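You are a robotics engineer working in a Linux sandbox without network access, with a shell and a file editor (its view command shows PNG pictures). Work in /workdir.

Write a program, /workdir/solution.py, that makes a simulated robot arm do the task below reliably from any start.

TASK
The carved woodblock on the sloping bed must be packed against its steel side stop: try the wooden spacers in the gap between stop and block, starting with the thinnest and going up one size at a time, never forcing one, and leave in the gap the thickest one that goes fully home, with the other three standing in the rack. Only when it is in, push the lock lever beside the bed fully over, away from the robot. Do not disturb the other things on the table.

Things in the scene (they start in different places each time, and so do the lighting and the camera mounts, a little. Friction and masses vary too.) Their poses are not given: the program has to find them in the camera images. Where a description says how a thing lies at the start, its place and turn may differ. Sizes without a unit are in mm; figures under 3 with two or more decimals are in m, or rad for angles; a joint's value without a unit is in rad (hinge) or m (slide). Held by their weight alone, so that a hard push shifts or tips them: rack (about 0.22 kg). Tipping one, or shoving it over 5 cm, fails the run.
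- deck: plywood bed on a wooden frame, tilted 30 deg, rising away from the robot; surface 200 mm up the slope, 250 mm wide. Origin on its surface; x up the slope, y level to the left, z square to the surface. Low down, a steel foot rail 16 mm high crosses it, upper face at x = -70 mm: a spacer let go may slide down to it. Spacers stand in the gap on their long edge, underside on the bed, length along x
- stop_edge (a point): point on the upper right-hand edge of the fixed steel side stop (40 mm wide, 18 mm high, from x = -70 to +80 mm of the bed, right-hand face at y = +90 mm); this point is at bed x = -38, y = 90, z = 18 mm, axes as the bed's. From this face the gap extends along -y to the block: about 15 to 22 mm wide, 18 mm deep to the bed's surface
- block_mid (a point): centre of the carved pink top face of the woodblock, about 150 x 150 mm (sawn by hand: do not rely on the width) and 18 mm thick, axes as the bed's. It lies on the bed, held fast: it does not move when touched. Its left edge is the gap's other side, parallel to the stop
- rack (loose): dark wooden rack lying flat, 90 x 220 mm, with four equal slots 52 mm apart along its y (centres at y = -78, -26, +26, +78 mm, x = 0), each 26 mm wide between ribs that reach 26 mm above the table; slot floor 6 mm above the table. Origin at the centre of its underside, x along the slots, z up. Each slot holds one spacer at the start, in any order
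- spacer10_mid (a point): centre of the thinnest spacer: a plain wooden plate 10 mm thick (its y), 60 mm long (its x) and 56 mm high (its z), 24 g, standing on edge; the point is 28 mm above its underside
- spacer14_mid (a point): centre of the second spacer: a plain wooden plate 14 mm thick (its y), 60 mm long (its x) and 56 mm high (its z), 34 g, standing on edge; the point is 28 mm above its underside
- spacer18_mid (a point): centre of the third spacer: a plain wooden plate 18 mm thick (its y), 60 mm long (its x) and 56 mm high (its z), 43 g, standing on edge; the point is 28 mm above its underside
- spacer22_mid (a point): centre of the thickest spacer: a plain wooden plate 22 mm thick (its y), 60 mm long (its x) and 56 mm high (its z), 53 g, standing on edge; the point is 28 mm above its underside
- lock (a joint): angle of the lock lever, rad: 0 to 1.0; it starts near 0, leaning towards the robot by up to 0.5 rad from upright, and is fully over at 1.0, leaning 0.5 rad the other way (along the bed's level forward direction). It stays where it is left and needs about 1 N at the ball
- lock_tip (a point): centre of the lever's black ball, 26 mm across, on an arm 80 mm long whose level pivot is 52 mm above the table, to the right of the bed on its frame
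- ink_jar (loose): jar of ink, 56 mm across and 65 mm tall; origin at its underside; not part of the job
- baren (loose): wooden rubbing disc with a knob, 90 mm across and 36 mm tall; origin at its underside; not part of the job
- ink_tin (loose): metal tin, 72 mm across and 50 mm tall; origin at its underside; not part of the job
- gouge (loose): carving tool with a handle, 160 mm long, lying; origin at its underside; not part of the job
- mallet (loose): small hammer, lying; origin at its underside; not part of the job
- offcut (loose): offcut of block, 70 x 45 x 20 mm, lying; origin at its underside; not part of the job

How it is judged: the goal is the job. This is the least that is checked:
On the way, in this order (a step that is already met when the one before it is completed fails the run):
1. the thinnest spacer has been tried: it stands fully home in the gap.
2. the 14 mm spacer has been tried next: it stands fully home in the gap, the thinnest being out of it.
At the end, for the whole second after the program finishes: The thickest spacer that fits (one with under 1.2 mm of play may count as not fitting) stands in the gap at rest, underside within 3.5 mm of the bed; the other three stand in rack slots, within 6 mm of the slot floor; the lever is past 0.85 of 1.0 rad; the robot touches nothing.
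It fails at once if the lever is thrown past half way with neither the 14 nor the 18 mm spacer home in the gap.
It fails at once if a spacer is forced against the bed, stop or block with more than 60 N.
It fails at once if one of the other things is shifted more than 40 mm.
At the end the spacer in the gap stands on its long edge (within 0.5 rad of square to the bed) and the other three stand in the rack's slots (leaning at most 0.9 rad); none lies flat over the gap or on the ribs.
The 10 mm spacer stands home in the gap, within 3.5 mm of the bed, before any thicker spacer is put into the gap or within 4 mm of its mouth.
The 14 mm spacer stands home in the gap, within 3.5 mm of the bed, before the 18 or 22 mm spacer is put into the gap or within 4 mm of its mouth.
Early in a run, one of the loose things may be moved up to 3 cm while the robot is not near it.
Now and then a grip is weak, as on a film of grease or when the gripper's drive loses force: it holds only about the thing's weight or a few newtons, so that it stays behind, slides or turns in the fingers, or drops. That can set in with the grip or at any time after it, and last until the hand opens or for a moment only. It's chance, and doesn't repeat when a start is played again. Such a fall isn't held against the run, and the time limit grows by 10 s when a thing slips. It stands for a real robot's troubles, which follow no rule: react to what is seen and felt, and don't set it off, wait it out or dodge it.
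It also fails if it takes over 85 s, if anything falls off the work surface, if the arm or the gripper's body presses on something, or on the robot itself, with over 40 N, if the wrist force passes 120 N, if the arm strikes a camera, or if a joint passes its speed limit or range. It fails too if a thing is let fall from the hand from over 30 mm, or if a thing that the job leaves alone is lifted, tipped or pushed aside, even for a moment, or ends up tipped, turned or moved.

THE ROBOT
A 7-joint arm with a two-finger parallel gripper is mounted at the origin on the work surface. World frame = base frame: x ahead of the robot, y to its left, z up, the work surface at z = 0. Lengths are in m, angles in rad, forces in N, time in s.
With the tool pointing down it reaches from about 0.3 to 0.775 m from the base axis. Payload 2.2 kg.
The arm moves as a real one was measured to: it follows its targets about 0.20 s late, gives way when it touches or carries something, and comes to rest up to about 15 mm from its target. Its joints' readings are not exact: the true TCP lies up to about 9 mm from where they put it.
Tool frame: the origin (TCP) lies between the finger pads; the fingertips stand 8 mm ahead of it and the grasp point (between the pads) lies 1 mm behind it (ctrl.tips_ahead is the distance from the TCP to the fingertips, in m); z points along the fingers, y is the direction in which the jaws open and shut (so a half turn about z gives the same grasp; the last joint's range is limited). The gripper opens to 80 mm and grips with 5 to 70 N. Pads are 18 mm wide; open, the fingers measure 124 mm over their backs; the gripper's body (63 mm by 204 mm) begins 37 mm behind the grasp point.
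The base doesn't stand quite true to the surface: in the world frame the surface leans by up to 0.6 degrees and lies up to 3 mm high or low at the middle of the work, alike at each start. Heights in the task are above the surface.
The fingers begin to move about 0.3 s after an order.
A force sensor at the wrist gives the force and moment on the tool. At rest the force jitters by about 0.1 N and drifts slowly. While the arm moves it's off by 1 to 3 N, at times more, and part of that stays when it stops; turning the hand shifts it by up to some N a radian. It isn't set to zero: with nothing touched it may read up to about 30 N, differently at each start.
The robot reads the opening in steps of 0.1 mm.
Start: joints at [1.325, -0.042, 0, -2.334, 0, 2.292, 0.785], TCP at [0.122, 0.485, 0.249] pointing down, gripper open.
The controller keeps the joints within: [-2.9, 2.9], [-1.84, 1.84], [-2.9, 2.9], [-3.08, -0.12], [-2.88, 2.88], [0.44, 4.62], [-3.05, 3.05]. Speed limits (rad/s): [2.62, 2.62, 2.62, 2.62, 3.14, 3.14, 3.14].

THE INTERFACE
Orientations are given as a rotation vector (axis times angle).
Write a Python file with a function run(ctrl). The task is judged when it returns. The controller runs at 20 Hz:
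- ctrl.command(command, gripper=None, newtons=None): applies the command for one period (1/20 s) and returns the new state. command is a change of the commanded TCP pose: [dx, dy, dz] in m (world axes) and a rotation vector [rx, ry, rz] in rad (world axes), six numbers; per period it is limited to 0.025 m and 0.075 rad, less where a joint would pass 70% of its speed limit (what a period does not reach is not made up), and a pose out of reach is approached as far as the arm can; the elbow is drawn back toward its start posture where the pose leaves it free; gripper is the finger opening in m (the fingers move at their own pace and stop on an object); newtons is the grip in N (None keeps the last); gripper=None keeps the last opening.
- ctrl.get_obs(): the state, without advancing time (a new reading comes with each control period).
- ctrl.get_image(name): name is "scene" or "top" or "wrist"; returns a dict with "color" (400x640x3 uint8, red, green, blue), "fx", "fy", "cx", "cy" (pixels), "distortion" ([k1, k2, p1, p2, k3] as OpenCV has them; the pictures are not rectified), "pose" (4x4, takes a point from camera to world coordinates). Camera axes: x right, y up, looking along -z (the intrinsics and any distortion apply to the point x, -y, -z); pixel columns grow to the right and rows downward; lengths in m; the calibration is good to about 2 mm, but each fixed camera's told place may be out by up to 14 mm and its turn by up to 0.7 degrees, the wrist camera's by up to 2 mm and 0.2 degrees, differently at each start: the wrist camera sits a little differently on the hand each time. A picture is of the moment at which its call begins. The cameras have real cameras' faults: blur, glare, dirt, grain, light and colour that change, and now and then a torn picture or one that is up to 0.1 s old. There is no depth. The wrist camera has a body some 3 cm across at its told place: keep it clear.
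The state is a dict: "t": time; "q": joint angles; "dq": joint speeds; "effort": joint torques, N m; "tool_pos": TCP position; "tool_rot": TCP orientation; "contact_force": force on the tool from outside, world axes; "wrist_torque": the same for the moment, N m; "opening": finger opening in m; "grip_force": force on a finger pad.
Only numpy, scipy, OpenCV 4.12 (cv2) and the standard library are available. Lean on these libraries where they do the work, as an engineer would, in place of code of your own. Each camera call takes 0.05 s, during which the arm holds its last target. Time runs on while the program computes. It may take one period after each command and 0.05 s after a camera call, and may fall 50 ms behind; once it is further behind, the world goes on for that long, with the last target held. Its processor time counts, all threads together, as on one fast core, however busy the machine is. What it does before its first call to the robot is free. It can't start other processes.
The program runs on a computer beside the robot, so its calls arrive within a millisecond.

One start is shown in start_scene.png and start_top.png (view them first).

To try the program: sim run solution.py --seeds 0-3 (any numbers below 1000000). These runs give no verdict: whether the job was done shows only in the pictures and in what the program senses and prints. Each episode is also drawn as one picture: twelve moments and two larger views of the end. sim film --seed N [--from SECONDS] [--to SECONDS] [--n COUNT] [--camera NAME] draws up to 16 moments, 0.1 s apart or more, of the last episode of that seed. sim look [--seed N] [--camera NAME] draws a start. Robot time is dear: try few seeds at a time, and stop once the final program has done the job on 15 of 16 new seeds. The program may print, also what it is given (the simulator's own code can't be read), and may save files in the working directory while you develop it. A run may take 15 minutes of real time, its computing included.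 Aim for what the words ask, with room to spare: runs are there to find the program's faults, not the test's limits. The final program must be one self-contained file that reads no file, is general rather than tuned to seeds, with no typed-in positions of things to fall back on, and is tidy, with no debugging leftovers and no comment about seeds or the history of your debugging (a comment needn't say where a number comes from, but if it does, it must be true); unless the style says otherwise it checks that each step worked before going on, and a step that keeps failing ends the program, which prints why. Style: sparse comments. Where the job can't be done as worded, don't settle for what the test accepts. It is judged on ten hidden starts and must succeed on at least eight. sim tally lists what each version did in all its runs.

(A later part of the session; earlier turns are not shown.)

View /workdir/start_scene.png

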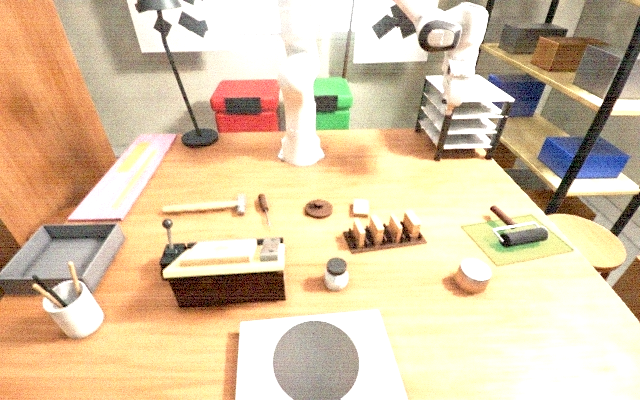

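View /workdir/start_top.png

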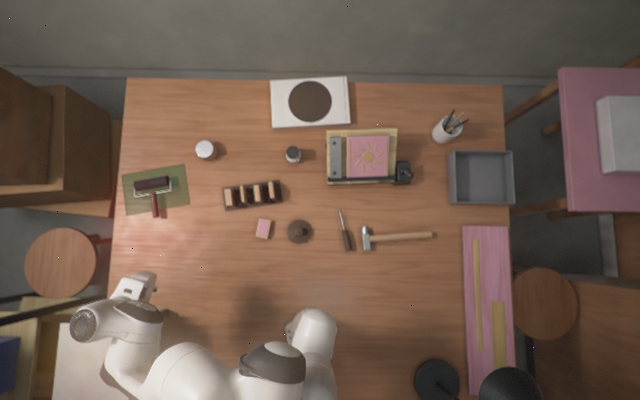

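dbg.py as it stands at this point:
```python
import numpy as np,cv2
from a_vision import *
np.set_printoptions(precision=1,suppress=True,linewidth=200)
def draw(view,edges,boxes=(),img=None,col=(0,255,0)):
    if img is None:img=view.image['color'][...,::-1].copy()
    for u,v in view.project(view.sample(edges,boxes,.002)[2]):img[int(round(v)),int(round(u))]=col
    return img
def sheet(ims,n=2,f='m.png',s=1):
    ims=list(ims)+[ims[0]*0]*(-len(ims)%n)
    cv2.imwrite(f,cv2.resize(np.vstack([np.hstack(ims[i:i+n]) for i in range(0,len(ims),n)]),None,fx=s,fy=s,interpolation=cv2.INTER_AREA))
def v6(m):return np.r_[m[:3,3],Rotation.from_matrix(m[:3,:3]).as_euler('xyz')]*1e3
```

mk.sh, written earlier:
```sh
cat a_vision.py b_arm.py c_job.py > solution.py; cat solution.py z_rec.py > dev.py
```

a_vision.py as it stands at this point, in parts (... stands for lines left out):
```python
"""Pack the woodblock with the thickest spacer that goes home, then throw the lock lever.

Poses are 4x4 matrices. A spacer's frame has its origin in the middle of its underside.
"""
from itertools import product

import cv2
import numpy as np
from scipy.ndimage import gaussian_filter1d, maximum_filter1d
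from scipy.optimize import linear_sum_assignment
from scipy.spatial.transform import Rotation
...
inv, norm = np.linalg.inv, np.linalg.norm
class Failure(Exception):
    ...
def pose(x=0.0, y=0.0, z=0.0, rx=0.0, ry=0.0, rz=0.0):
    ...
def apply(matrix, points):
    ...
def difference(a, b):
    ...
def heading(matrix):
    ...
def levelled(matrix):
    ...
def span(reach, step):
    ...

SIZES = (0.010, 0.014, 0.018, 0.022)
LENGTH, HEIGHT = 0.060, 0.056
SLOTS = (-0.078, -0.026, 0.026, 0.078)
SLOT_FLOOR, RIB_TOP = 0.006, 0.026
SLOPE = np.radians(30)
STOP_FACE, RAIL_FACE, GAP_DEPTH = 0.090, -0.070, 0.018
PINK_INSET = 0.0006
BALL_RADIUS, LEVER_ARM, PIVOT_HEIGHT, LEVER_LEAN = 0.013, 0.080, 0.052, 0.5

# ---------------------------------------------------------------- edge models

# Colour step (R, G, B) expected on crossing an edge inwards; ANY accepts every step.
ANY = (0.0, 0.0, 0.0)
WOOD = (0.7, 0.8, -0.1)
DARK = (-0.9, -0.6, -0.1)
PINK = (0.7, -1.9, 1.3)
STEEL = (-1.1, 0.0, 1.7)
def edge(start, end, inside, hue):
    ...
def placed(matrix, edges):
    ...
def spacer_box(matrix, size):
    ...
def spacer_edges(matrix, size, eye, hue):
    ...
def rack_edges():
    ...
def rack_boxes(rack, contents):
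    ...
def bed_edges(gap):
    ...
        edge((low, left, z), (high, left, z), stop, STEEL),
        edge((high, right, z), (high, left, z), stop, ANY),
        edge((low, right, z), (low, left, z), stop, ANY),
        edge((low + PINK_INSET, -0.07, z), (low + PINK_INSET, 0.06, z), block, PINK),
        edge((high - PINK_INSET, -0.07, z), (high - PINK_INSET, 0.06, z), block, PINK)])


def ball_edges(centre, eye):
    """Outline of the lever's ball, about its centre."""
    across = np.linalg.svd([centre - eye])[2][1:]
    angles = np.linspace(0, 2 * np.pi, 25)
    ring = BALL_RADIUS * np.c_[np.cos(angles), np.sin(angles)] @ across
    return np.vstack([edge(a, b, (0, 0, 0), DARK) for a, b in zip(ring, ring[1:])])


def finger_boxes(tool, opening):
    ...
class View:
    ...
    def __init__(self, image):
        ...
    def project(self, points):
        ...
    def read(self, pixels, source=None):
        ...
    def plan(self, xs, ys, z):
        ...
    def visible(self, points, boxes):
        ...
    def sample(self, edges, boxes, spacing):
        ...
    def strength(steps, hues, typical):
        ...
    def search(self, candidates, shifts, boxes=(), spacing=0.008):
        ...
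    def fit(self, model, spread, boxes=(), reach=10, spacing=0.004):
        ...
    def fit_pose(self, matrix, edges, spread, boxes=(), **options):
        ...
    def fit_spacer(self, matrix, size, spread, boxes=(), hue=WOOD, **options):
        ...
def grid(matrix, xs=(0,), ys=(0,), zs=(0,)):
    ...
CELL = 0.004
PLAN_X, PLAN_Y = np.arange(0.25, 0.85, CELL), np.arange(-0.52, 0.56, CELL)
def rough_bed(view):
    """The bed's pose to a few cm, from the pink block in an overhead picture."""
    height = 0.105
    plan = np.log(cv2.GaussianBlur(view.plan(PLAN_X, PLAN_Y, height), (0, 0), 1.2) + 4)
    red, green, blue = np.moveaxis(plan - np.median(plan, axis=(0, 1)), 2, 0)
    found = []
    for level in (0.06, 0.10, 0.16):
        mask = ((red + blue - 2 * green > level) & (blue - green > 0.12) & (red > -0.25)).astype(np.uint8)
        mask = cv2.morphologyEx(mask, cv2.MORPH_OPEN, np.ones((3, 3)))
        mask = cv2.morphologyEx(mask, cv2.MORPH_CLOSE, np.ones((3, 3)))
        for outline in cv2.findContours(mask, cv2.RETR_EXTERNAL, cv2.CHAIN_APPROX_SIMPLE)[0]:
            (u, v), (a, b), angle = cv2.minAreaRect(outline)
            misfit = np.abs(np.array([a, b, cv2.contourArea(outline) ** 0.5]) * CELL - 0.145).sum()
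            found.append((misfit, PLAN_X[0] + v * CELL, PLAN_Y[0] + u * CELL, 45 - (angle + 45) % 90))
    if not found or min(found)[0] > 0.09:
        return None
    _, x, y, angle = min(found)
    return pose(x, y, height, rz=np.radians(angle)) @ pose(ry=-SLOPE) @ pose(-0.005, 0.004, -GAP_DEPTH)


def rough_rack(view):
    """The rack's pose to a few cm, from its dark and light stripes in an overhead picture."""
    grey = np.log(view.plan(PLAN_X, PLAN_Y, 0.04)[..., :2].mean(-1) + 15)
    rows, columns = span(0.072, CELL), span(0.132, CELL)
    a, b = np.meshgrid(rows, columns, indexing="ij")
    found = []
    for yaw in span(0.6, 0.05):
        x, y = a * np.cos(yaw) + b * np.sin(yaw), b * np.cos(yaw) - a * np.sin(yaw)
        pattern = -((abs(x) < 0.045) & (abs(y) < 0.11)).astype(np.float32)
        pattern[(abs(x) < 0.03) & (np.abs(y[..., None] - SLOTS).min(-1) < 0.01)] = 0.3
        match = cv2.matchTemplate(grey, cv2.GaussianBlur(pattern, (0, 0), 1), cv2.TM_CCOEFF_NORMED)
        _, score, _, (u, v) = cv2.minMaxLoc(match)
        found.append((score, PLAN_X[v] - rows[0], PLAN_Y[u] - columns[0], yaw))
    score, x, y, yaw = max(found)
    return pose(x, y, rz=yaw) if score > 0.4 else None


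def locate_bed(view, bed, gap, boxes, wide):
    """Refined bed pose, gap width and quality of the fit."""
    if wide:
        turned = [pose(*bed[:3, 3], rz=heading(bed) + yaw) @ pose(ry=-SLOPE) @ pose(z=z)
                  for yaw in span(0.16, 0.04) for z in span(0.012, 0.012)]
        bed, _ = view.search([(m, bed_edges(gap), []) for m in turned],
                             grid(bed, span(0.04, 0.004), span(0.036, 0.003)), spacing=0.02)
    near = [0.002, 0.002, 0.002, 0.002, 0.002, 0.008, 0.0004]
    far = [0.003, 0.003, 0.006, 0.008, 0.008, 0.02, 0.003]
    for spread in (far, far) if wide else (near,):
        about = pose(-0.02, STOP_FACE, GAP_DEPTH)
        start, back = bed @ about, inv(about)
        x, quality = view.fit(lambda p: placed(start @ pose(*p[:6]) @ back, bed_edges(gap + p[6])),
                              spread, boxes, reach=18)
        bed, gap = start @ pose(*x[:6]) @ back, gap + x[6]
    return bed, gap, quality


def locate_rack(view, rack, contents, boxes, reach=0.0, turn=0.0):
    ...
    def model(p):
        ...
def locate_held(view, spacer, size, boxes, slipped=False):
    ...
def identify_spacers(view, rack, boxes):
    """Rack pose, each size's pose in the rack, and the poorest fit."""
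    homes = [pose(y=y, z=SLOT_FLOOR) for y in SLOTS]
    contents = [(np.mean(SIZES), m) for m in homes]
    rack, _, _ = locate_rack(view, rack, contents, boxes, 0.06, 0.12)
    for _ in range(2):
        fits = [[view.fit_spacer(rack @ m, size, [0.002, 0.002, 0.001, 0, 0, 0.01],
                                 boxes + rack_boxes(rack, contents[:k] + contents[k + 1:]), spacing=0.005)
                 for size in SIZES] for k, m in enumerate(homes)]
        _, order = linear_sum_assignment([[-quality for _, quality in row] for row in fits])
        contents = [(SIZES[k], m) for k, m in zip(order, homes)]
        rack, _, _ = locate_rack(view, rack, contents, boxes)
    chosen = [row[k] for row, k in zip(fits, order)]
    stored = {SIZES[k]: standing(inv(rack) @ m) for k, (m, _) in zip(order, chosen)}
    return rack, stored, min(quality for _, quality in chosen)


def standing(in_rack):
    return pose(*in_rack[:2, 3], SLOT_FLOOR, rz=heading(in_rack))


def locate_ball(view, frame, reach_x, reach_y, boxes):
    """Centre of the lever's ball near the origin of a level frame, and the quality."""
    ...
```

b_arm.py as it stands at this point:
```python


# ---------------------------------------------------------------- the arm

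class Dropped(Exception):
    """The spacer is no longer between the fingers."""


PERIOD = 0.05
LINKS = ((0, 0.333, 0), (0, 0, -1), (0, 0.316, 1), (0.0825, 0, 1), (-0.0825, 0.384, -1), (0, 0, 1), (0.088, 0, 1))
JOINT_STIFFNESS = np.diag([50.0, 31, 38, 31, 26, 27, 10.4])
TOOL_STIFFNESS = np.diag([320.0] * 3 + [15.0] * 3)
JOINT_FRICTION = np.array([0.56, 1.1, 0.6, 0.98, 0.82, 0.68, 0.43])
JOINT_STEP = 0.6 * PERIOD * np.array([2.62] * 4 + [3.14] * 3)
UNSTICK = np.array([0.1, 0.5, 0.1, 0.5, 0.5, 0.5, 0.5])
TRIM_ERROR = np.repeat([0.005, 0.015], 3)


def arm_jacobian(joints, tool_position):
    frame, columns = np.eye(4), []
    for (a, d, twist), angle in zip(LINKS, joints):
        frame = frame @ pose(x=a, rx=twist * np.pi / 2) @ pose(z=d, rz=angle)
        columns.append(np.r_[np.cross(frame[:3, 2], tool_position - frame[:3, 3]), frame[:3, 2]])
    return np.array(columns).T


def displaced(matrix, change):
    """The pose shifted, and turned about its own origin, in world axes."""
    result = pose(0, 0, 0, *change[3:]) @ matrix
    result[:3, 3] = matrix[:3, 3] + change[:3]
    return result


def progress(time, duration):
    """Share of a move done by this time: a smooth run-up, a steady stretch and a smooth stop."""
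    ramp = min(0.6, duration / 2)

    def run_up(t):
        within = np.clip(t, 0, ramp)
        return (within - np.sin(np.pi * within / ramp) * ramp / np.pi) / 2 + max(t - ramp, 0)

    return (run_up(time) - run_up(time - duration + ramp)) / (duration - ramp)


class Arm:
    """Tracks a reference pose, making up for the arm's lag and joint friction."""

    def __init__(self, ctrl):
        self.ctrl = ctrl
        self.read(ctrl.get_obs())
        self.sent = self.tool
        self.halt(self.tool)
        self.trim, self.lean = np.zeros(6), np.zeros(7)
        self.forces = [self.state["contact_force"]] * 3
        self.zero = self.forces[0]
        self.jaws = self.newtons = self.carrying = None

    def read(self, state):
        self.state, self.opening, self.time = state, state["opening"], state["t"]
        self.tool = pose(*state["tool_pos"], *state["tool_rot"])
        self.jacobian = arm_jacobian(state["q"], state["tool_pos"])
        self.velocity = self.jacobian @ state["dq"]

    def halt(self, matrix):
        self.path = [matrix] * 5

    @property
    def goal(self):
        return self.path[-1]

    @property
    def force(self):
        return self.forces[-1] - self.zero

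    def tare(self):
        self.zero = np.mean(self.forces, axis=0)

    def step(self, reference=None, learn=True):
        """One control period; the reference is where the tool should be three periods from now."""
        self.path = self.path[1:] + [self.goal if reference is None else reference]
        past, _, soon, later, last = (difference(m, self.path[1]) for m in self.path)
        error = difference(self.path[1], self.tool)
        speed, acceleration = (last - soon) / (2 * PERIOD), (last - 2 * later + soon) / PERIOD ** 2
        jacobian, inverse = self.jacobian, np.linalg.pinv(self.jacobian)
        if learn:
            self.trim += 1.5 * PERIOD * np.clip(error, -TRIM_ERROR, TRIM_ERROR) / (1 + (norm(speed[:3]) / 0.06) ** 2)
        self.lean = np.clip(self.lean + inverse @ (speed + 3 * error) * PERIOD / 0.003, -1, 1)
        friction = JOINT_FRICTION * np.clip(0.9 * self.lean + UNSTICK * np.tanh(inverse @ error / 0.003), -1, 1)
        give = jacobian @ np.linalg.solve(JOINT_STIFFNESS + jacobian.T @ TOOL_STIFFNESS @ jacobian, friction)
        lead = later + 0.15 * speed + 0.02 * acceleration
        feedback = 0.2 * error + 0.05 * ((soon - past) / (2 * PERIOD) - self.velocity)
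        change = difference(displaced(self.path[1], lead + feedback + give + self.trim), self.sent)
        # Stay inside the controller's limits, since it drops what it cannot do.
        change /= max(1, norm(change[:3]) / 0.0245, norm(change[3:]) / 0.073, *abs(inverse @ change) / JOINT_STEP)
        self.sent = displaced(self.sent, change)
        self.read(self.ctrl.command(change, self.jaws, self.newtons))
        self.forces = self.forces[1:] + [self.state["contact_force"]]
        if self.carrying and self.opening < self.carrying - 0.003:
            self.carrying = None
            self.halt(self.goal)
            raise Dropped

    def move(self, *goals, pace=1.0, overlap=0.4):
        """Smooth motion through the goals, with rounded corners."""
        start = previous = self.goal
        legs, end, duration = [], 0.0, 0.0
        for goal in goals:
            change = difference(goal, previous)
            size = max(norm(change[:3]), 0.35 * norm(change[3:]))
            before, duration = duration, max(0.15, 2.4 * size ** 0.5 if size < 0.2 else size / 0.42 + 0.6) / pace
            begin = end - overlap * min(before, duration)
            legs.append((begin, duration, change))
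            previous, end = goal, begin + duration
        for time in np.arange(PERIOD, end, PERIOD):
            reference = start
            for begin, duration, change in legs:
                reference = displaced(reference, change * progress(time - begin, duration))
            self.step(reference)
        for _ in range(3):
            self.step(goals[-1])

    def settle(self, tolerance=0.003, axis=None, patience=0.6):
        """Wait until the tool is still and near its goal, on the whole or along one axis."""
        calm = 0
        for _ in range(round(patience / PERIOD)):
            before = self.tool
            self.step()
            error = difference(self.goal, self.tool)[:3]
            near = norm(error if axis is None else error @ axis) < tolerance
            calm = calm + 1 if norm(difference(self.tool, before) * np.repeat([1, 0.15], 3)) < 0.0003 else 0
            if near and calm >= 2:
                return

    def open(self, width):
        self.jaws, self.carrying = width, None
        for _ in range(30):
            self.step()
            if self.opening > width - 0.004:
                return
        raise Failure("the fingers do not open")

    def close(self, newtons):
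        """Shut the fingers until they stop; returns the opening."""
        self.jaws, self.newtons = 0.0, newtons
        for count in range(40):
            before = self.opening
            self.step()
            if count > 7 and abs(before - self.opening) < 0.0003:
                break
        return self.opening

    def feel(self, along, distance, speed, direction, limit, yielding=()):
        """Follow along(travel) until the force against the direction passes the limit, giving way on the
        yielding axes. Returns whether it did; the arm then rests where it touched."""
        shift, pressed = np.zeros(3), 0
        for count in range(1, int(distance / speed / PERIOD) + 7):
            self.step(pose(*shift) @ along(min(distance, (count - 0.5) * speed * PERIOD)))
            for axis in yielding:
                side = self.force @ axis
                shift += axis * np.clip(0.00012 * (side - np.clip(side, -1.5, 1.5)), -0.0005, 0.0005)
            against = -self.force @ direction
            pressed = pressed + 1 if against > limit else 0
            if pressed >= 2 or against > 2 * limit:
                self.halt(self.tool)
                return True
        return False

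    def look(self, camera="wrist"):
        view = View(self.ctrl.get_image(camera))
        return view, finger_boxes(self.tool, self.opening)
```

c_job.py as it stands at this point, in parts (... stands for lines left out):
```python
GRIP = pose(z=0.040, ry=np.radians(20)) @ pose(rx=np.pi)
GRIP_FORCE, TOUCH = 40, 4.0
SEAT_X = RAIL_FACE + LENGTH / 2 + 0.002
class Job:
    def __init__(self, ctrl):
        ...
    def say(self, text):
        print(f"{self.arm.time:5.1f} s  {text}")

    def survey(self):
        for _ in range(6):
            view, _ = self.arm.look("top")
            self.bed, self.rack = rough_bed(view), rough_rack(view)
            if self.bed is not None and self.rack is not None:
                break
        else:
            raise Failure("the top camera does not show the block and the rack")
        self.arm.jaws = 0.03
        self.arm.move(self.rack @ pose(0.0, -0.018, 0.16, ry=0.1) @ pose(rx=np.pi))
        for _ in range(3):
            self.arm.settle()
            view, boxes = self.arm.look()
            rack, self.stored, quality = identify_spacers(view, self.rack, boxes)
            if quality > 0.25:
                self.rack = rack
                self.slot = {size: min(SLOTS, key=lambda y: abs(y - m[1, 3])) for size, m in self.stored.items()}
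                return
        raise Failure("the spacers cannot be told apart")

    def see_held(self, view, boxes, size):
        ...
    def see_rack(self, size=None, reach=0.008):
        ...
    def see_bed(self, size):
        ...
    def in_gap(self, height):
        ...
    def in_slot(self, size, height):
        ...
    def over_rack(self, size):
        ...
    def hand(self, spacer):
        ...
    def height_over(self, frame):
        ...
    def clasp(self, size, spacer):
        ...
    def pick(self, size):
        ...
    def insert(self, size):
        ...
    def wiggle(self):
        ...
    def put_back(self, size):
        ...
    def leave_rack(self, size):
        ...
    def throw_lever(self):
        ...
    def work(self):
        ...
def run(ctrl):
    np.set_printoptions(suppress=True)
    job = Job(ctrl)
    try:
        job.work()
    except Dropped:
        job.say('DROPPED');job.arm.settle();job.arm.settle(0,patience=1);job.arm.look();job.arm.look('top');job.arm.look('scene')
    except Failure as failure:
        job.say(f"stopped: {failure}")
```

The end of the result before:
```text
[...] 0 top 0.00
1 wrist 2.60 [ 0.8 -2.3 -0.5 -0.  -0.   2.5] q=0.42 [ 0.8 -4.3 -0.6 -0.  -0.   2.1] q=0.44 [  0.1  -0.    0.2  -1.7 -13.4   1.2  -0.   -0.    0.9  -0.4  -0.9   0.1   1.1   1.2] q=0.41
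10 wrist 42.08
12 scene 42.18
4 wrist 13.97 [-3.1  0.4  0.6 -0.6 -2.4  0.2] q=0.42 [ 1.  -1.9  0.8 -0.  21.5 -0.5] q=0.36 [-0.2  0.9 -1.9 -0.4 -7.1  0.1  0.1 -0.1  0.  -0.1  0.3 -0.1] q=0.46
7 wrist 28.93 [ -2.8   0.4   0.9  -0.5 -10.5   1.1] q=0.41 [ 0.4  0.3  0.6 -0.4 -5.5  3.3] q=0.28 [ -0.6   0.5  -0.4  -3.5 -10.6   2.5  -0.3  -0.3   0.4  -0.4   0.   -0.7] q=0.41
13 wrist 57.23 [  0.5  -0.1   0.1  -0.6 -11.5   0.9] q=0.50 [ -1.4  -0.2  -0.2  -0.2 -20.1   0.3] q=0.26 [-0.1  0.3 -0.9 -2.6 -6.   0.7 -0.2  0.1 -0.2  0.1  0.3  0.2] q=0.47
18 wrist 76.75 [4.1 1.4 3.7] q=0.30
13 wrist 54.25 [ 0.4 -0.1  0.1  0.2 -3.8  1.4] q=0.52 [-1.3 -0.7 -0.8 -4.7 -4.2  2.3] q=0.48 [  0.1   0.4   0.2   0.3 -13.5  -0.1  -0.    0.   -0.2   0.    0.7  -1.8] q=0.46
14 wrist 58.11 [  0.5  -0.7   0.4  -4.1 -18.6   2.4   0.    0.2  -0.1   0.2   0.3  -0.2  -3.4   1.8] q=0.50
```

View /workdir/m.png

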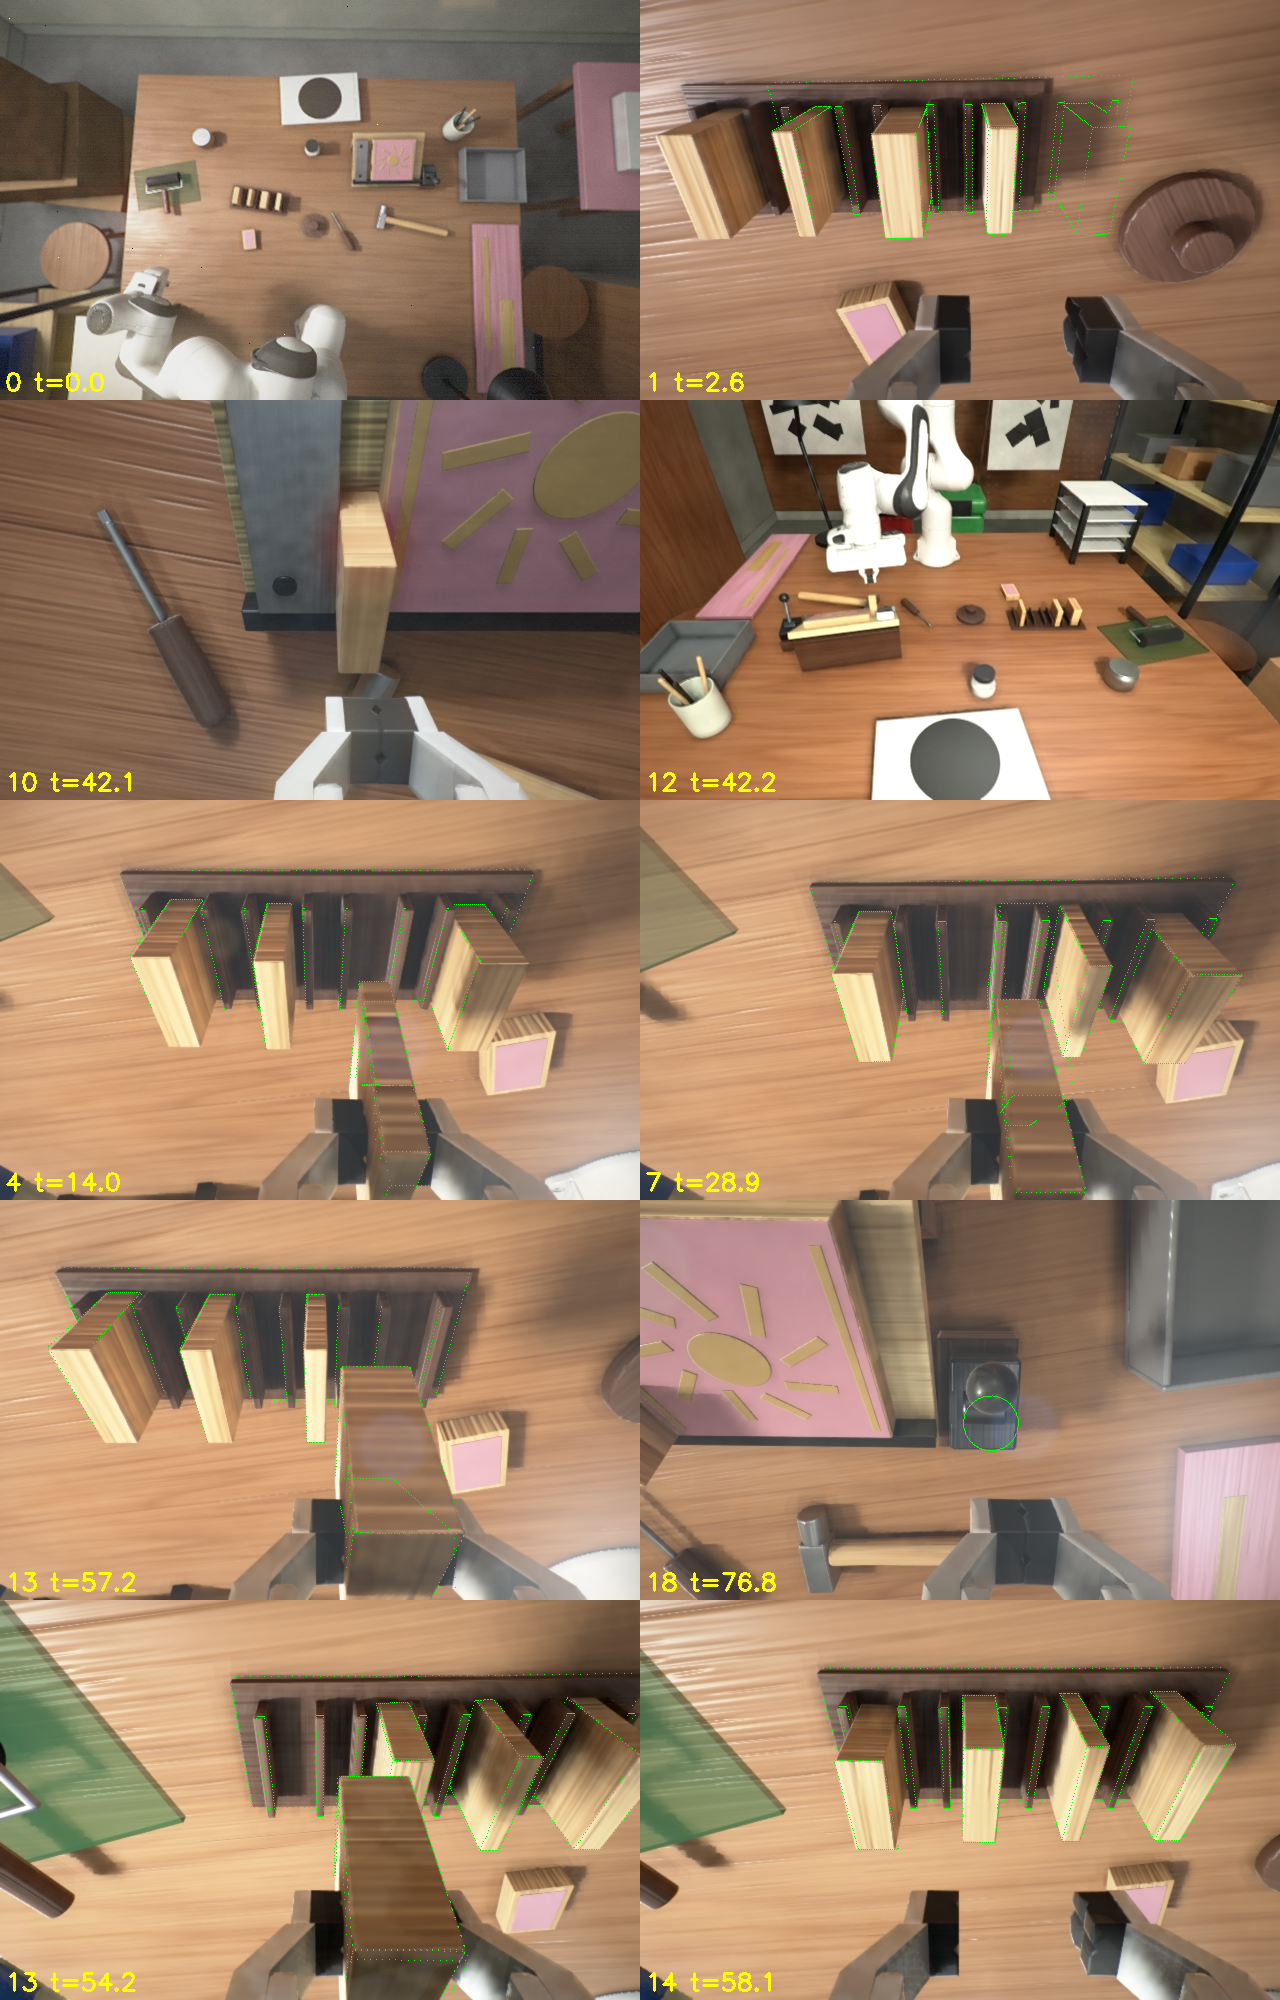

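```bash
cd /workdir; python3 - <<'E'
s=open('a_vision.py').read()
s=s.replace("PINK_INSET = 0.0006","PINK_INSET = 0.0011")
a=s.index("    found = []\n    for yaw in span(0.6");b=s.index("def locate_bed")
s=s[:a]+'''
    def match(yaw, parallax):
        x, y = a * np.cos(yaw) + b * np.sin(yaw), b * np.cos(yaw) - a * np.sin(yaw)
        pattern = -((abs(x) < 0.045) & (abs(y) < 0.11)).astype(np.float32)
        for dx, dy in (0.6 * parallax, parallax):
            pattern[(abs(x - dx) < 0.03) & (np.abs(y[..., None] - dy - SLOTS).min(-1) < 0.008)] = 0.3
        scores = cv2.matchTemplate(grey, cv2.GaussianBlur(pattern, (0, 0), 1), cv2.TM_CCOEFF_NORMED)
        _, score, _, (u, v) = cv2.minMaxLoc(scores)
        return score, yaw, PLAN_X[v] - rows[0], PLAN_Y[u] - columns[0]

    _, first_yaw, *place = max(match(yaw, np.zeros(2)) for yaw in span(0.6, 0.1))
    lean = (place - view.eye[:2]) * HEIGHT / view.eye[2]
    score, yaw, *place = max(match(first_yaw + turn, lean) for turn in span(0.12, 0.03))
    return pose(*place, rz=yaw) if score > 0.4 else None


'''+s[b:]
s=s.replace("view.plan(PLAN_X, PLAN_Y, 0.04)","view.plan(PLAN_X, PLAN_Y, SLOT_FLOOR)")
s=s.replace("contents, boxes, 0.06, 0.12)","contents, boxes, 0.036, 0.12)")
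s=s.replace('''def standing(''','''def locate_slotted(view, seat, size, width, depth, boxes):
    """Pose of a spacer that stands or leans in a channel, near its seat there; and the quality."""
    play = max(width - size, 0.001)
    leaning = [seat @ pose(y=np.tan(roll) * depth / 2, z=abs(np.sin(roll)) * size / 2, rx=roll)
               for roll in span(min(0.65, play / depth), 0.08)]
    rough, _ = view.search([(m, spacer_edges(m, size, view.eye, ANY), []) for m in leaning],
                           grid(seat, span(0.024, 0.002), span(play / 2, 0.001)), boxes)
    return view.fit_spacer(rough, size, [0.002, 0.001, 0.0015, 0.03, 0.015, 0.01 + 4 * play], boxes, ANY)


def standing(''')
s=s.replace('''def ball_edges''','''def gap_boxes(bed, gap):
    half = np.array([0.075, 0.02, GAP_DEPTH / 2])
    return [(bed @ pose(0.005, y, half[2]), half) for y in (STOP_FACE + 0.02, STOP_FACE - gap - 0.02)]


def ball_edges''')
open('a_vision.py','w').write(s)

s=open('b_arm.py').read()
s=s.replace('''PERIOD = 0.05''','''class Loosened(Exception):
    """The grip has lost its force while the spacer can still be set back down."""


PERIOD = 0.05''')
s=s.replace("self.jaws = self.newtons = self.carrying = None","self.jaws = self.newtons = self.carrying = self.gripped_at = None")
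s=s.replace('''        if self.carrying and self.opening < self.carrying - 0.003:
            self.carrying = None
            self.halt(self.goal)
            raise Dropped
''','''        if self.carrying:
            self.check_grip()

    def check_grip(self):
        if self.opening < self.carrying - 0.003:
            self.carrying = self.gripped_at = None
            raise Dropped
        if self.gripped_at is not None:
            if norm((self.goal - self.gripped_at)[:3, 3]) > 0.05:
                self.gripped_at = None
            elif self.state["grip_force"] < self.newtons / 2:
                raise Loosened
''')
s=s.replace("self.jaws, self.carrying = width, None","self.jaws, self.carrying, self.gripped_at = width, None, None")
a=s.index("    def feel");b=s.index("            for axis in yielding")
s=s[:a]+'''    def feel(self, along, distance, speed, direction, limit, yielding=()):
        """Follow along(travel) at speed(travel) until the force against the direction passes the limit,
        giving way on the yielding axes. Returns whether it did; the arm then rests where it touched."""
        shift, pressed, travel, rate, waited = np.zeros(3), 0, 0.0, 0.0, 0
        while waited < 5:
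            rate += np.clip(speed(travel) - rate, -0.008, 0.008)
            travel = min(distance, travel + rate * PERIOD)
            waited += travel == distance
            self.step(pose(*shift) @ along(travel))
'''+s[b:]
open('b_arm.py','w').write(s)
E
cat > c_job.py <<'E'


# ---------------------------------------------------------------- the job

DOWN = pose(rx=np.pi)
# The hand is pitched against the slope, so that it stands almost upright at the bed.
GRIP = pose(z=0.040, ry=np.radians(20)) @ DOWN
GRIP_FORCE, TOUCH_FORCE = 40, 3.5
SEAT_X = RAIL_FACE + LENGTH / 2 + 0.003
SLOT_WIDTH, SLOT_DEPTH = 0.026, RIB_TOP - SLOT_FLOOR
LEAST_PLAY = 0.0012
TIME_LIMIT = 85.0


class Job:
    def __init__(self, ctrl):
        self.arm = Arm(ctrl)
        self.bed = self.rack = None
        self.gap, self.bed_known = 0.0185, False
        self.slot, self.stored = {}, {}
        self.held = None  # the spacer's pose in the tool frame, as the wrist camera sees it
        self.grip, self.jaw_offsets = GRIP, []

    def say(self, text):
        print(f"{self.arm.time:5.1f} s  {text}")

    # Places, as poses of a spacer

    def in_gap(self, height):
        """The spacer enters with its upper end slightly ahead, which lines it up, and lands flat."""
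        dip = 0.03 * np.clip(height / 0.014, 0, 1)
        return self.bed @ pose(SEAT_X, STOP_FACE - self.gap / 2, height, ry=dip)

    def in_slot(self, size, height):
        return self.rack @ pose(0, self.slot[size], SLOT_FLOOR + height)

    def over_rack(self, y):
        return self.rack @ pose(0.008, y, 0.088)

    def hand(self, spacer):
        return spacer @ inv(self.held)

    def held_in(self, frame):
        return (inv(frame) @ self.arm.tool @ self.held)[:3, 3]

    # Looking

    def survey(self):
        for _ in range(4):
            view, _ = self.arm.look("top")
            self.bed, rough = rough_bed(view), rough_rack(view)
            if self.bed is not None and rough is not None:
                break
        else:
            raise Failure("the top camera does not show the block and the rack")
        self.arm.jaws = 0.03
        # The stripes repeat, so the rough place may be out by one slot.
        for shift in (0, 0.045, -0.045, 0):
            guess = rough @ pose(y=shift)
            self.arm.move(guess @ pose(0, -0.018, 0.165, ry=0.1) @ DOWN)
            self.arm.settle(patience=0.4)
            view, boxes = self.arm.look()
            self.rack, self.stored, quality = identify_spacers(view, guess, boxes)
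            if quality > 0.28:
                self.slot = {size: min(SLOTS, key=lambda y: abs(y - m[1, 3])) for size, m in self.stored.items()}
                return
        raise Failure("the spacers cannot be told apart")

    def see_held(self, size, hidden=(), ignore=0.0):
        """Take a picture and update the held spacer's pose, unless it moved less than ignore.
        Returns the picture and what blocks it."""
        for _ in range(3):
            view, boxes = self.arm.look()
            x, y, z, _, pitch, _ = difference(GRIP @ self.held, np.eye(4))
            expected = self.arm.tool @ inv(GRIP) @ pose(x, y, z, ry=pitch)
            found, quality = locate_held(view, expected, size, [*boxes, *hidden])
            if quality < 0.45:
                slipped, slipped_quality = locate_held(view, expected, size, [*boxes, *hidden], slipped=True)
                if slipped_quality > quality + 0.05:
                    found, quality = slipped, slipped_quality
            if quality > 0.28:
                if norm((found - expected)[:3, 3]) > ignore:
                    self.held = inv(self.arm.tool) @ found
                    self.jaw_offsets.append((GRIP @ self.held)[1, 3])
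                    self.grip = pose(y=-np.median(self.jaw_offsets)) @ GRIP
                return view, boxes + [spacer_box(found, size + 0.003)]
            self.arm.settle()
        raise Failure("the spacer cannot be made out in the fingers")

    def see_bed(self, size):
        for _ in range(4):
            self.arm.settle(patience=0.35)
            view, boxes = self.see_held(size)
            bed, gap, quality = locate_bed(view, self.bed, self.gap, boxes, wide=not self.bed_known)
            if quality > 0.3 and 0.012 < gap < 0.026:
                self.bed, self.gap, self.bed_known = bed, gap, True
                return
        raise Failure("the gap cannot be made out")

    def see_rack(self, holding=None):
        for _ in range(4):
            self.arm.settle(patience=0.3)
            view, boxes = self.see_held(holding) if holding else self.arm.look()
            rack, contents, quality = locate_rack(view, self.rack, list(self.stored.items()), boxes, 0.036, 0.16)
            if quality > 0.28:
                self.rack, self.stored = rack, dict(contents)
                return view, boxes
        raise Failure("the rack cannot be made out")

    def find_in_rack(self, size, y):
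        """Look from above this y of the rack; returns the pose of a spacer left in its slot, or None."""
        self.stored.pop(size, None)
        self.arm.move(self.raised(self.over_rack(y) @ GRIP), self.over_rack(y) @ GRIP, overlap=0.6)
        for _ in range(2):
            view, boxes = self.see_rack()
            found, quality = locate_slotted(view, self.in_slot(size, 0), size, SLOT_WIDTH, SLOT_DEPTH,
                                            boxes + rack_boxes(self.rack, self.stored.items()))
            if quality > 0.33:
                self.stored[size] = inv(self.rack) @ found
                return found
        return None

    def find_in_gap(self, size):
        """Back off and look; returns the pose of a spacer left in the gap, or None."""
        self.arm.move(self.in_gap(0.055) @ self.grip)
        for _ in range(2):
            self.arm.settle(patience=0.3)
            view, boxes = self.arm.look()
            found, quality = locate_slotted(view, self.in_gap(0), size, self.gap, GAP_DEPTH,
                                            boxes + gap_boxes(self.bed, self.gap))
            if quality > 0.36:
                return found
        return None

    # Handling spacers

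    def raised(self, level):
        """The present goal, lifted to the height of another pose if that is higher."""
        return pose(z=max(0, level[2, 3] - self.arm.goal[2, 3])) @ self.arm.goal

    def clasp(self, size, spacer):
        arm = self.arm
        width = arm.close(GRIP_FORCE)
        if abs(width - size) > 0.0018:
            arm.open(max(width, size) + 0.014)
            self.say(f"gripped {width * 1000:.1f} mm, not the {size * 1000:.0f} mm spacer")
            raise Dropped
        arm.carrying, arm.gripped_at = size, arm.goal
        x, _, z, _, pitch, _ = difference(self.grip @ inv(arm.tool) @ spacer, np.eye(4))
        self.held = inv(self.grip) @ pose(x, 0, z, ry=pitch)

    def pick(self, size, spacer, frame):
        """Grip a spacer squarely in the frame that it stands on; the closing fingers right one that leans."""
        arm = self.arm
        local = inv(frame) @ spacer
        x, y, _ = apply(local, (0, 0, GRIP[2, 3]))
        floor = SLOT_FLOOR if size in self.stored else 0
        upright = frame @ pose(x, y, floor)
        arm.jaws = size + 0.016 + 0.03 * abs(local[1, 2])
        if arm.opening < size:
            arm.open(arm.jaws)
        above = upright @ pose(z=0.042) @ self.grip
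        lift = [self.raised(above)] if arm.goal[2, 3] < above[2, 3] - 0.005 else []
        arm.move(*lift, above, upright @ self.grip)
        self.stored.pop(size, None)
        self.clasp(size, upright)

    def regrip(self, size):
        """Set the spacer back where it stood and grip it afresh."""
        arm = self.arm
        rest, arm.gripped_at = arm.gripped_at, None
        arm.move(rest, pace=0.7)
        arm.open(size + 0.010)
        self.clasp(size, rest @ self.held)

    def descend(self, size, place, depth, walls, bottom, aside=0.0):
        """Lower the spacer along place(height) until it touches or is at the bottom; returns its height."""
        seat = place(0)
        _, across, up = seat[:3, :3].T
        top = (inv(seat) @ self.arm.goal @ self.held)[2, 3]
        self.arm.feel(lambda travel: pose(*aside * across) @ self.hand(place(top - travel)), top - bottom,
                      lambda travel: np.interp(top - travel, [0.003, 0.009, depth], [0.018, 0.04, 0.03]),
                      -up, TOUCH_FORCE, [across])
        self.see_held(size, walls, ignore=0.003)
        return self.held_in(seat)[2]

    def wiggle(self, seat):
        """Slide the spacer lightly to and fro across a mouth; returns whether it sank in."""
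        arm, start = self.arm, self.arm.tool
        _, across, up = seat[:3, :3].T
        side = -np.sign(self.held_in(seat)[1]) * across
        press = 0.0
        for phase in np.linspace(0, 2 * np.pi, 32):
            press = np.clip(press + 0.0002 * (TOUCH_FORCE - arm.force @ up), -0.004, 0.005)
            arm.step(pose(*(0.003 * np.sin(phase) * side - press * up)) @ start, learn=False)
            sunk = (start - arm.tool)[:3, 3] @ up > 0.0018
            if sunk:
                break
        arm.halt(arm.tool)
        return sunk

    def lower(self, size, place, depth, play, walls):
        """Offer the spacer to a channel with a light touch; returns whether it reached the floor."""
        arm, seat = self.arm, place(0)
        start = self.hand(place(depth + 0.014))
        if norm(difference(start, arm.goal) * np.repeat([1, 0.05], 3)) > 0.001:
            arm.move(start, pace=0.9)
        tight = play < 0.005
        arm.settle(max(0.0005, abs(play) / 4), seat[:3, 1], patience=0.5 if tight else 0.15)
        arm.tare()
        aside = 0.0
        if tight:
            # A first short stretch, so that a spacer sliding in the fingers is noticed early.
            height = self.descend(size, place, depth, walls, depth - 0.006)
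        else:
            height = self.descend(size, place, depth, walls, -0.004)
        if height > depth - 0.003 and (play < 0.0003 or not self.wiggle(seat)):
            return False
        for _ in range(2):
            if height > 0.005:
                aside = self.held_in(seat)[1]
                height = self.descend(size, place, depth, walls, -0.004, aside)
        return height <= 0.005

    def badly_held(self):
        x, _, z = inv(self.held)[:3, 3]
        return abs(x) > 0.02 or not 0.033 < z < 0.054 or abs(difference(GRIP @ self.held, np.eye(4))[4]) > 0.3

    def at_bed(self):
        position = self.arm.tool[:3, 3]
        return norm(position - self.in_gap(0.04)[:3, 3]) < min(
            norm(position - self.over_rack(y)[:3, 3]) for y in SLOTS)

    def clear(self):
        """A hand pose straight above the present one, with the spacer clear of the bed or the rack."""
        frame, height = (self.bed, 0.07) if self.at_bed() else (self.rack, 0.09)
        return pose(*frame[:3, 2] * max(0, height - self.held_in(frame)[2])) @ self.arm.goal

    def offer(self, size):
        """Carry the held spacer to the gap and try it; returns whether it is home."""
        arm = self.arm
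        if not self.bed_known:
            arm.move(self.clear(), self.hand(self.bed @ pose(0.03, 0.08, 0.10)), overlap=0.6)
            self.see_bed(size)
            arm.move(self.hand(self.in_gap(GAP_DEPTH + 0.014)))
        else:
            arm.move(self.clear(), self.hand(self.in_gap(0.07)), self.hand(self.in_gap(GAP_DEPTH + 0.014)), overlap=0.6)
        for attempt in range(4):
            self.see_bed(size)
            if self.badly_held():
                self.say("the spacer has slid in the fingers: taking it back to grip it afresh")
                self.shelve(size)
                raise Dropped
            play = self.gap - size
            if self.lower(size, self.in_gap, GAP_DEPTH, play, gap_boxes(self.bed, self.gap)):
                return True
            if play < 0.0004 * (attempt + 1) and size > SIZES[1]:
                return False
            arm.move(self.hand(self.in_gap(GAP_DEPTH + 0.014)))
        raise Failure(f"the {size * 1000:.0f} mm spacer does not go into a gap of {self.gap * 1000:.1f} mm")

    def shelve(self, size):
        """Stand the held spacer in its slot and let go."""
        arm = self.arm
        for _ in range(3):
            arm.move(self.clear(), self.hand(self.over_rack(self.slot[size])), overlap=0.6)
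            self.see_rack(holding=size)
            down = self.lower(size, lambda height: self.in_slot(size, height), SLOT_DEPTH, SLOT_WIDTH - size,
                              rack_boxes(self.rack, self.stored.items()))
            # With the spacer deep in the hand, the fingers meet the ribs before it meets the floor.
            if down or self.held_in(self.rack)[2] < RIB_TOP - 0.007:
                self.stored[size] = standing(inv(self.rack) @ arm.tool @ self.held)
                arm.open(size + 0.014)
                return
        raise Failure(f"the {size * 1000:.0f} mm spacer does not go back into its slot")

    def retrieve(self, size):
        """Find a spacer that is not in the fingers after all, and grip it again."""
        self.arm.jaws = size + 0.016
        places = [(lambda: self.find_in_gap(size), "bed"), (lambda: self.find_in_rack(size, self.slot[size]), "rack")]
        for find, frame in places if self.at_bed() else places[::-1]:
            spacer = find()
            if spacer is not None:
                return self.pick(size, spacer, getattr(self, frame))
        raise Failure(f"the {size * 1000:.0f} mm spacer has fallen outside the gap and its slot")

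    def with_spacer(self, size, take, action):
        """Grip a spacer with take() and run action(size), starting over whenever the grip fails."""
        for _ in range(5):
            try:
                take()
                return action(size)
            except Loosened:
                self.say("the grip has gone weak: gripping afresh")
                take = partial(self.regrip, size)
            except Dropped:
                self.say("the spacer is not in the fingers: looking for it")
                take = partial(self.retrieve, size)
        raise Failure(f"the {size * 1000:.0f} mm spacer keeps slipping")

    def try_spacer(self, size):
        """Take a spacer from the rack to the gap; one that goes home is left standing there."""
        home = self.with_spacer(size, lambda: self.pick(size, self.rack @ self.stored[size], self.rack), self.offer)
        self.say(f"the {size * 1000:.0f} mm spacer {'is home in' if home else 'does not go into'} "
                 f"the gap of {self.gap * 1000:.1f} mm")
        if home:
            self.arm.open(size + 0.012)
        return home

    def put_back(self, size):
        def take():
            if not self.arm.carrying:
                self.clasp(size, self.in_gap(0) @ pose(x=-0.003))

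        self.with_spacer(size, take, self.shelve)

    def fit_spacers(self):
        """Returns the size left in the gap."""
        best = None
        for size in SIZES:
            if best and size > self.gap and self.arm.time > TIME_LIMIT - 38:
                self.say(f"no time to try the {size * 1000:.0f} mm spacer, which is thicker than the gap")
                return best
            if best:
                self.put_back(best)
            if not self.try_spacer(size) or (size == SIZES[-1] and self.gap - size < LEAST_PLAY):
                self.put_back(size)
                if self.find_in_rack(size, (self.slot[size] + self.slot[best]) / 2) is None:
                    raise Failure(f"the {size * 1000:.0f} mm spacer is not standing in its slot")
                if not self.try_spacer(best):
                    raise Failure(f"the {best * 1000:.0f} mm spacer no longer goes home")
                return best
            best = size
        return best

    def throw_lever(self):
        arm = self.arm
        level = pose(*self.bed[:2, 3], self.rack[2, 3], rz=heading(self.bed))
        forward = level[:3, 0]
        ball = level @ pose(-0.085, -0.15, PIVOT_HEIGHT + LEVER_ARM * np.cos(LEVER_LEAN))
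        arm.jaws = 0.0
        arm.move(pose(z=0.03) @ arm.goal, ball @ pose(z=0.075) @ DOWN, overlap=0.9)
        ball[:3, 3] = self.see_ball(ball, 0.035, 0.035)
        start = ball @ pose(x=-0.036, z=0.001)
        for _ in range(3):
            arm.move(start @ pose(z=0.045) @ DOWN, start @ DOWN)
            arm.settle(patience=0.2)
            arm.tare()
            stopped = arm.feel(lambda travel: start @ pose(x=travel) @ DOWN, 0.105,
                               lambda travel: 0.08 if travel < 0.06 else 0.025, forward, 5.0)
            reached = (arm.tool - ball)[:3, 3] @ forward + 0.02
            # Seen from over the bed, the black ball shows against the table, not its black mount.
            arm.move(pose(*-0.012 * forward) @ arm.goal, ball @ pose(0.03, 0, 0.07) @ DOWN,
                     ball @ pose(0.04, 0.06, 0.085) @ DOWN, overlap=0.6)
            seen = self.see_ball(ball @ pose(x=reached), 0.03, 0.006)
            travelled = (seen - ball[:3, 3]) @ forward
            if stopped and travelled > max(0.055, reached - 0.009):
                return
        raise Failure("the lever does not go fully over")

    def see_ball(self, near, reach_x, reach_y):
        for _ in range(4):
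            self.arm.settle(patience=0.3)
            view, boxes = self.arm.look()
            centre, quality = locate_ball(view, near, reach_x, reach_y, boxes)
            if quality > 0.35:
                return centre
        raise Failure("the lever's ball cannot be made out")

    def work(self):
        self.survey()
        size = self.fit_spacers()
        spacer = self.find_in_gap(size)
        if spacer is None or (inv(self.bed) @ spacer)[2, 3] > 0.005:
            raise Failure("the spacer is not seen standing home in the gap")
        self.throw_lever()
        self.say(f"done: the {size * 1000:.0f} mm spacer is in and the lever is over")


def run(ctrl):
    job = Job(ctrl)
    try:
        job.work()
    except Failure as failure:
        job.say(f"stopped: {failure}")
E
sed -i 's/^from itertools/from functools import partial\nfrom itertools/' a_vision.py
cat >> z_rec.py <<'E'
_d=Job.descend
def _descend(s,size,*a):
    h=_d(s,size,*a);np.set_printoptions(suppress=True,precision=1)
    s.say(f"    {size*1e3:.0f} {'gap' if s.at_bed() else 'rack'} at {s.held_in(a[0](0))*1e3} F {s.arm.force@a[0](0)[:3,:3]} held {(difference(GRIP@s.held,np.eye(4))*1e3)[[0,1,2,4]]} g {s.arm.state['grip_force']:.0f}");return h
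Job.descend=_descend
E
sh mk.sh; cat > t3.py <<'E'
from dbg import *
import pickle,glob
for f in sorted(glob.glob('d/r*.pkl')):
    log,ims,fits=pickle.load(open(f,'rb'));v=View(ims[0][1]);r=rough_rack(v);n,i,o,J=ims[1]
    R,c,q=identify_spacers(View(i),r,finger_boxes(pose(*o['tool_pos'],*o['tool_rot']),o['opening']))
    print(f,v6(R),'rough err',v6(inv(R)@r)[[0,1,5]],'%.2f'%q,[round(c[s][1,3]*1e3) for s in SIZES],'bed err',v6(inv(ims[-1][3]['bed'])@rough_bed(v))[[0,1,2,5]])
E
python3 t3.py; cp dev.py cal.py; cat >> cal.py <<'E'
_o=Job.offer
def _offer(s,size):
    r=_o(s,size);a=s.arm;ac=s.bed[:3,1]
    if size==.01:
        for sg in (1,-1):
            T=s.hand(s.in_gap(0)@pose(z=.006));a.move(T);a.settle();a.tare()
            a.feel(lambda d:pose(*sg*d*ac)@T,.012,lambda d:.006,sg*ac,2.);s.say(f"WALL {(difference(inv(s.bed)@a.tool@s.held,np.eye(4))*1e3).round(2).tolist()} {a.force@ac:.1f}")
        a.move(s.hand(s.in_gap(0)));raise Failure(f'calibration {s.gap}')
    return r
Job.offer=_offer
E
sim run cal.py --seeds 3-4
```

```text
d/r07537.pkl [413.4 324.4   4.8   1.6  -9.9 -23. ] rough err [-19.9  19.1  -7. ] 0.63 [-80, 26, -27, 78] bed err [  -6.2   26.3    0.5 -121.2]
d/r11956.pkl [ 460.2  239.7    6.2   -2.6  -16.7 -134.7] rough err [-5.7 -4.5  4.8] 0.51 [28, -79, 79, -26] bed err [0. 0. 0. 0.]
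d/r34511.pkl [ 493.1  299.     3.    -3.2  -12.4 -130.1] rough err [-15.6   3.    0.2] 0.43 [-26, -78, 27, 79] bed err [-15.7   0.4   4.8 -26.5]
d/r90913.pkl [ 407.9  312.6    3.8   -0.8  -14.9 -187.6] rough err [ 4.5  8.4 17.6] 0.39 [-26, 27, 79, -78] bed err [  8.4   1.7 -10.5 -43.2]
seed 3: ran (15.62 s, 0.17 s of it while the program computed)
  peaks (forces smoothed over 0.04 s; joint_speed as a share of its limit): {'wrist_N': 7.57, 'joint_speed': 0.32}
  printed:
      9.9 s      10 gap at [-5.2 -2.7 -0.9] F [-2.3 -0.1 14.3] held [-7.6 -2.2 -1.2  7.3] g 40
     11.7 s  WALL [-37.31, 83.26, 6.3, -3.49, -1.03, -0.08] -2.6
     14.0 s  WALL [-36.76, 75.53, 5.84, 2.15, 1.59, 0.12] 2.4
     14.3 s  stopped: calibration 0.017882579027464995
    rec 11956
seed 4: ran (17.73 s, 0.18 s of it while the program computed)
  peaks (forces smoothed over 0.04 s; joint_speed as a share of its limit): {'wrist_N': 4.06, 'joint_speed': 0.26}
  printed:
      9.9 s      10 gap at [-0.2  0.1 -4.6] F [-0.4 -0.6  0.4] held [ -3.4  -0.   -0.3 -14.1] g 40
     13.1 s  WALL [-37.22, 93.59, 6.0, -0.25, 0.65, 0.69] -0.0
     16.0 s  WALL [-36.89, 69.7, 5.87, 0.11, -0.09, 1.55] -0.5
     16.4 s  stopped: calibration 0.01729411040146886
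    rec 34511
seed 3 drawn, picture: /workdir/pics/film_14_3.png
seed 4 drawn, picture: /workdir/pics/film_14_4.png
2 run
```

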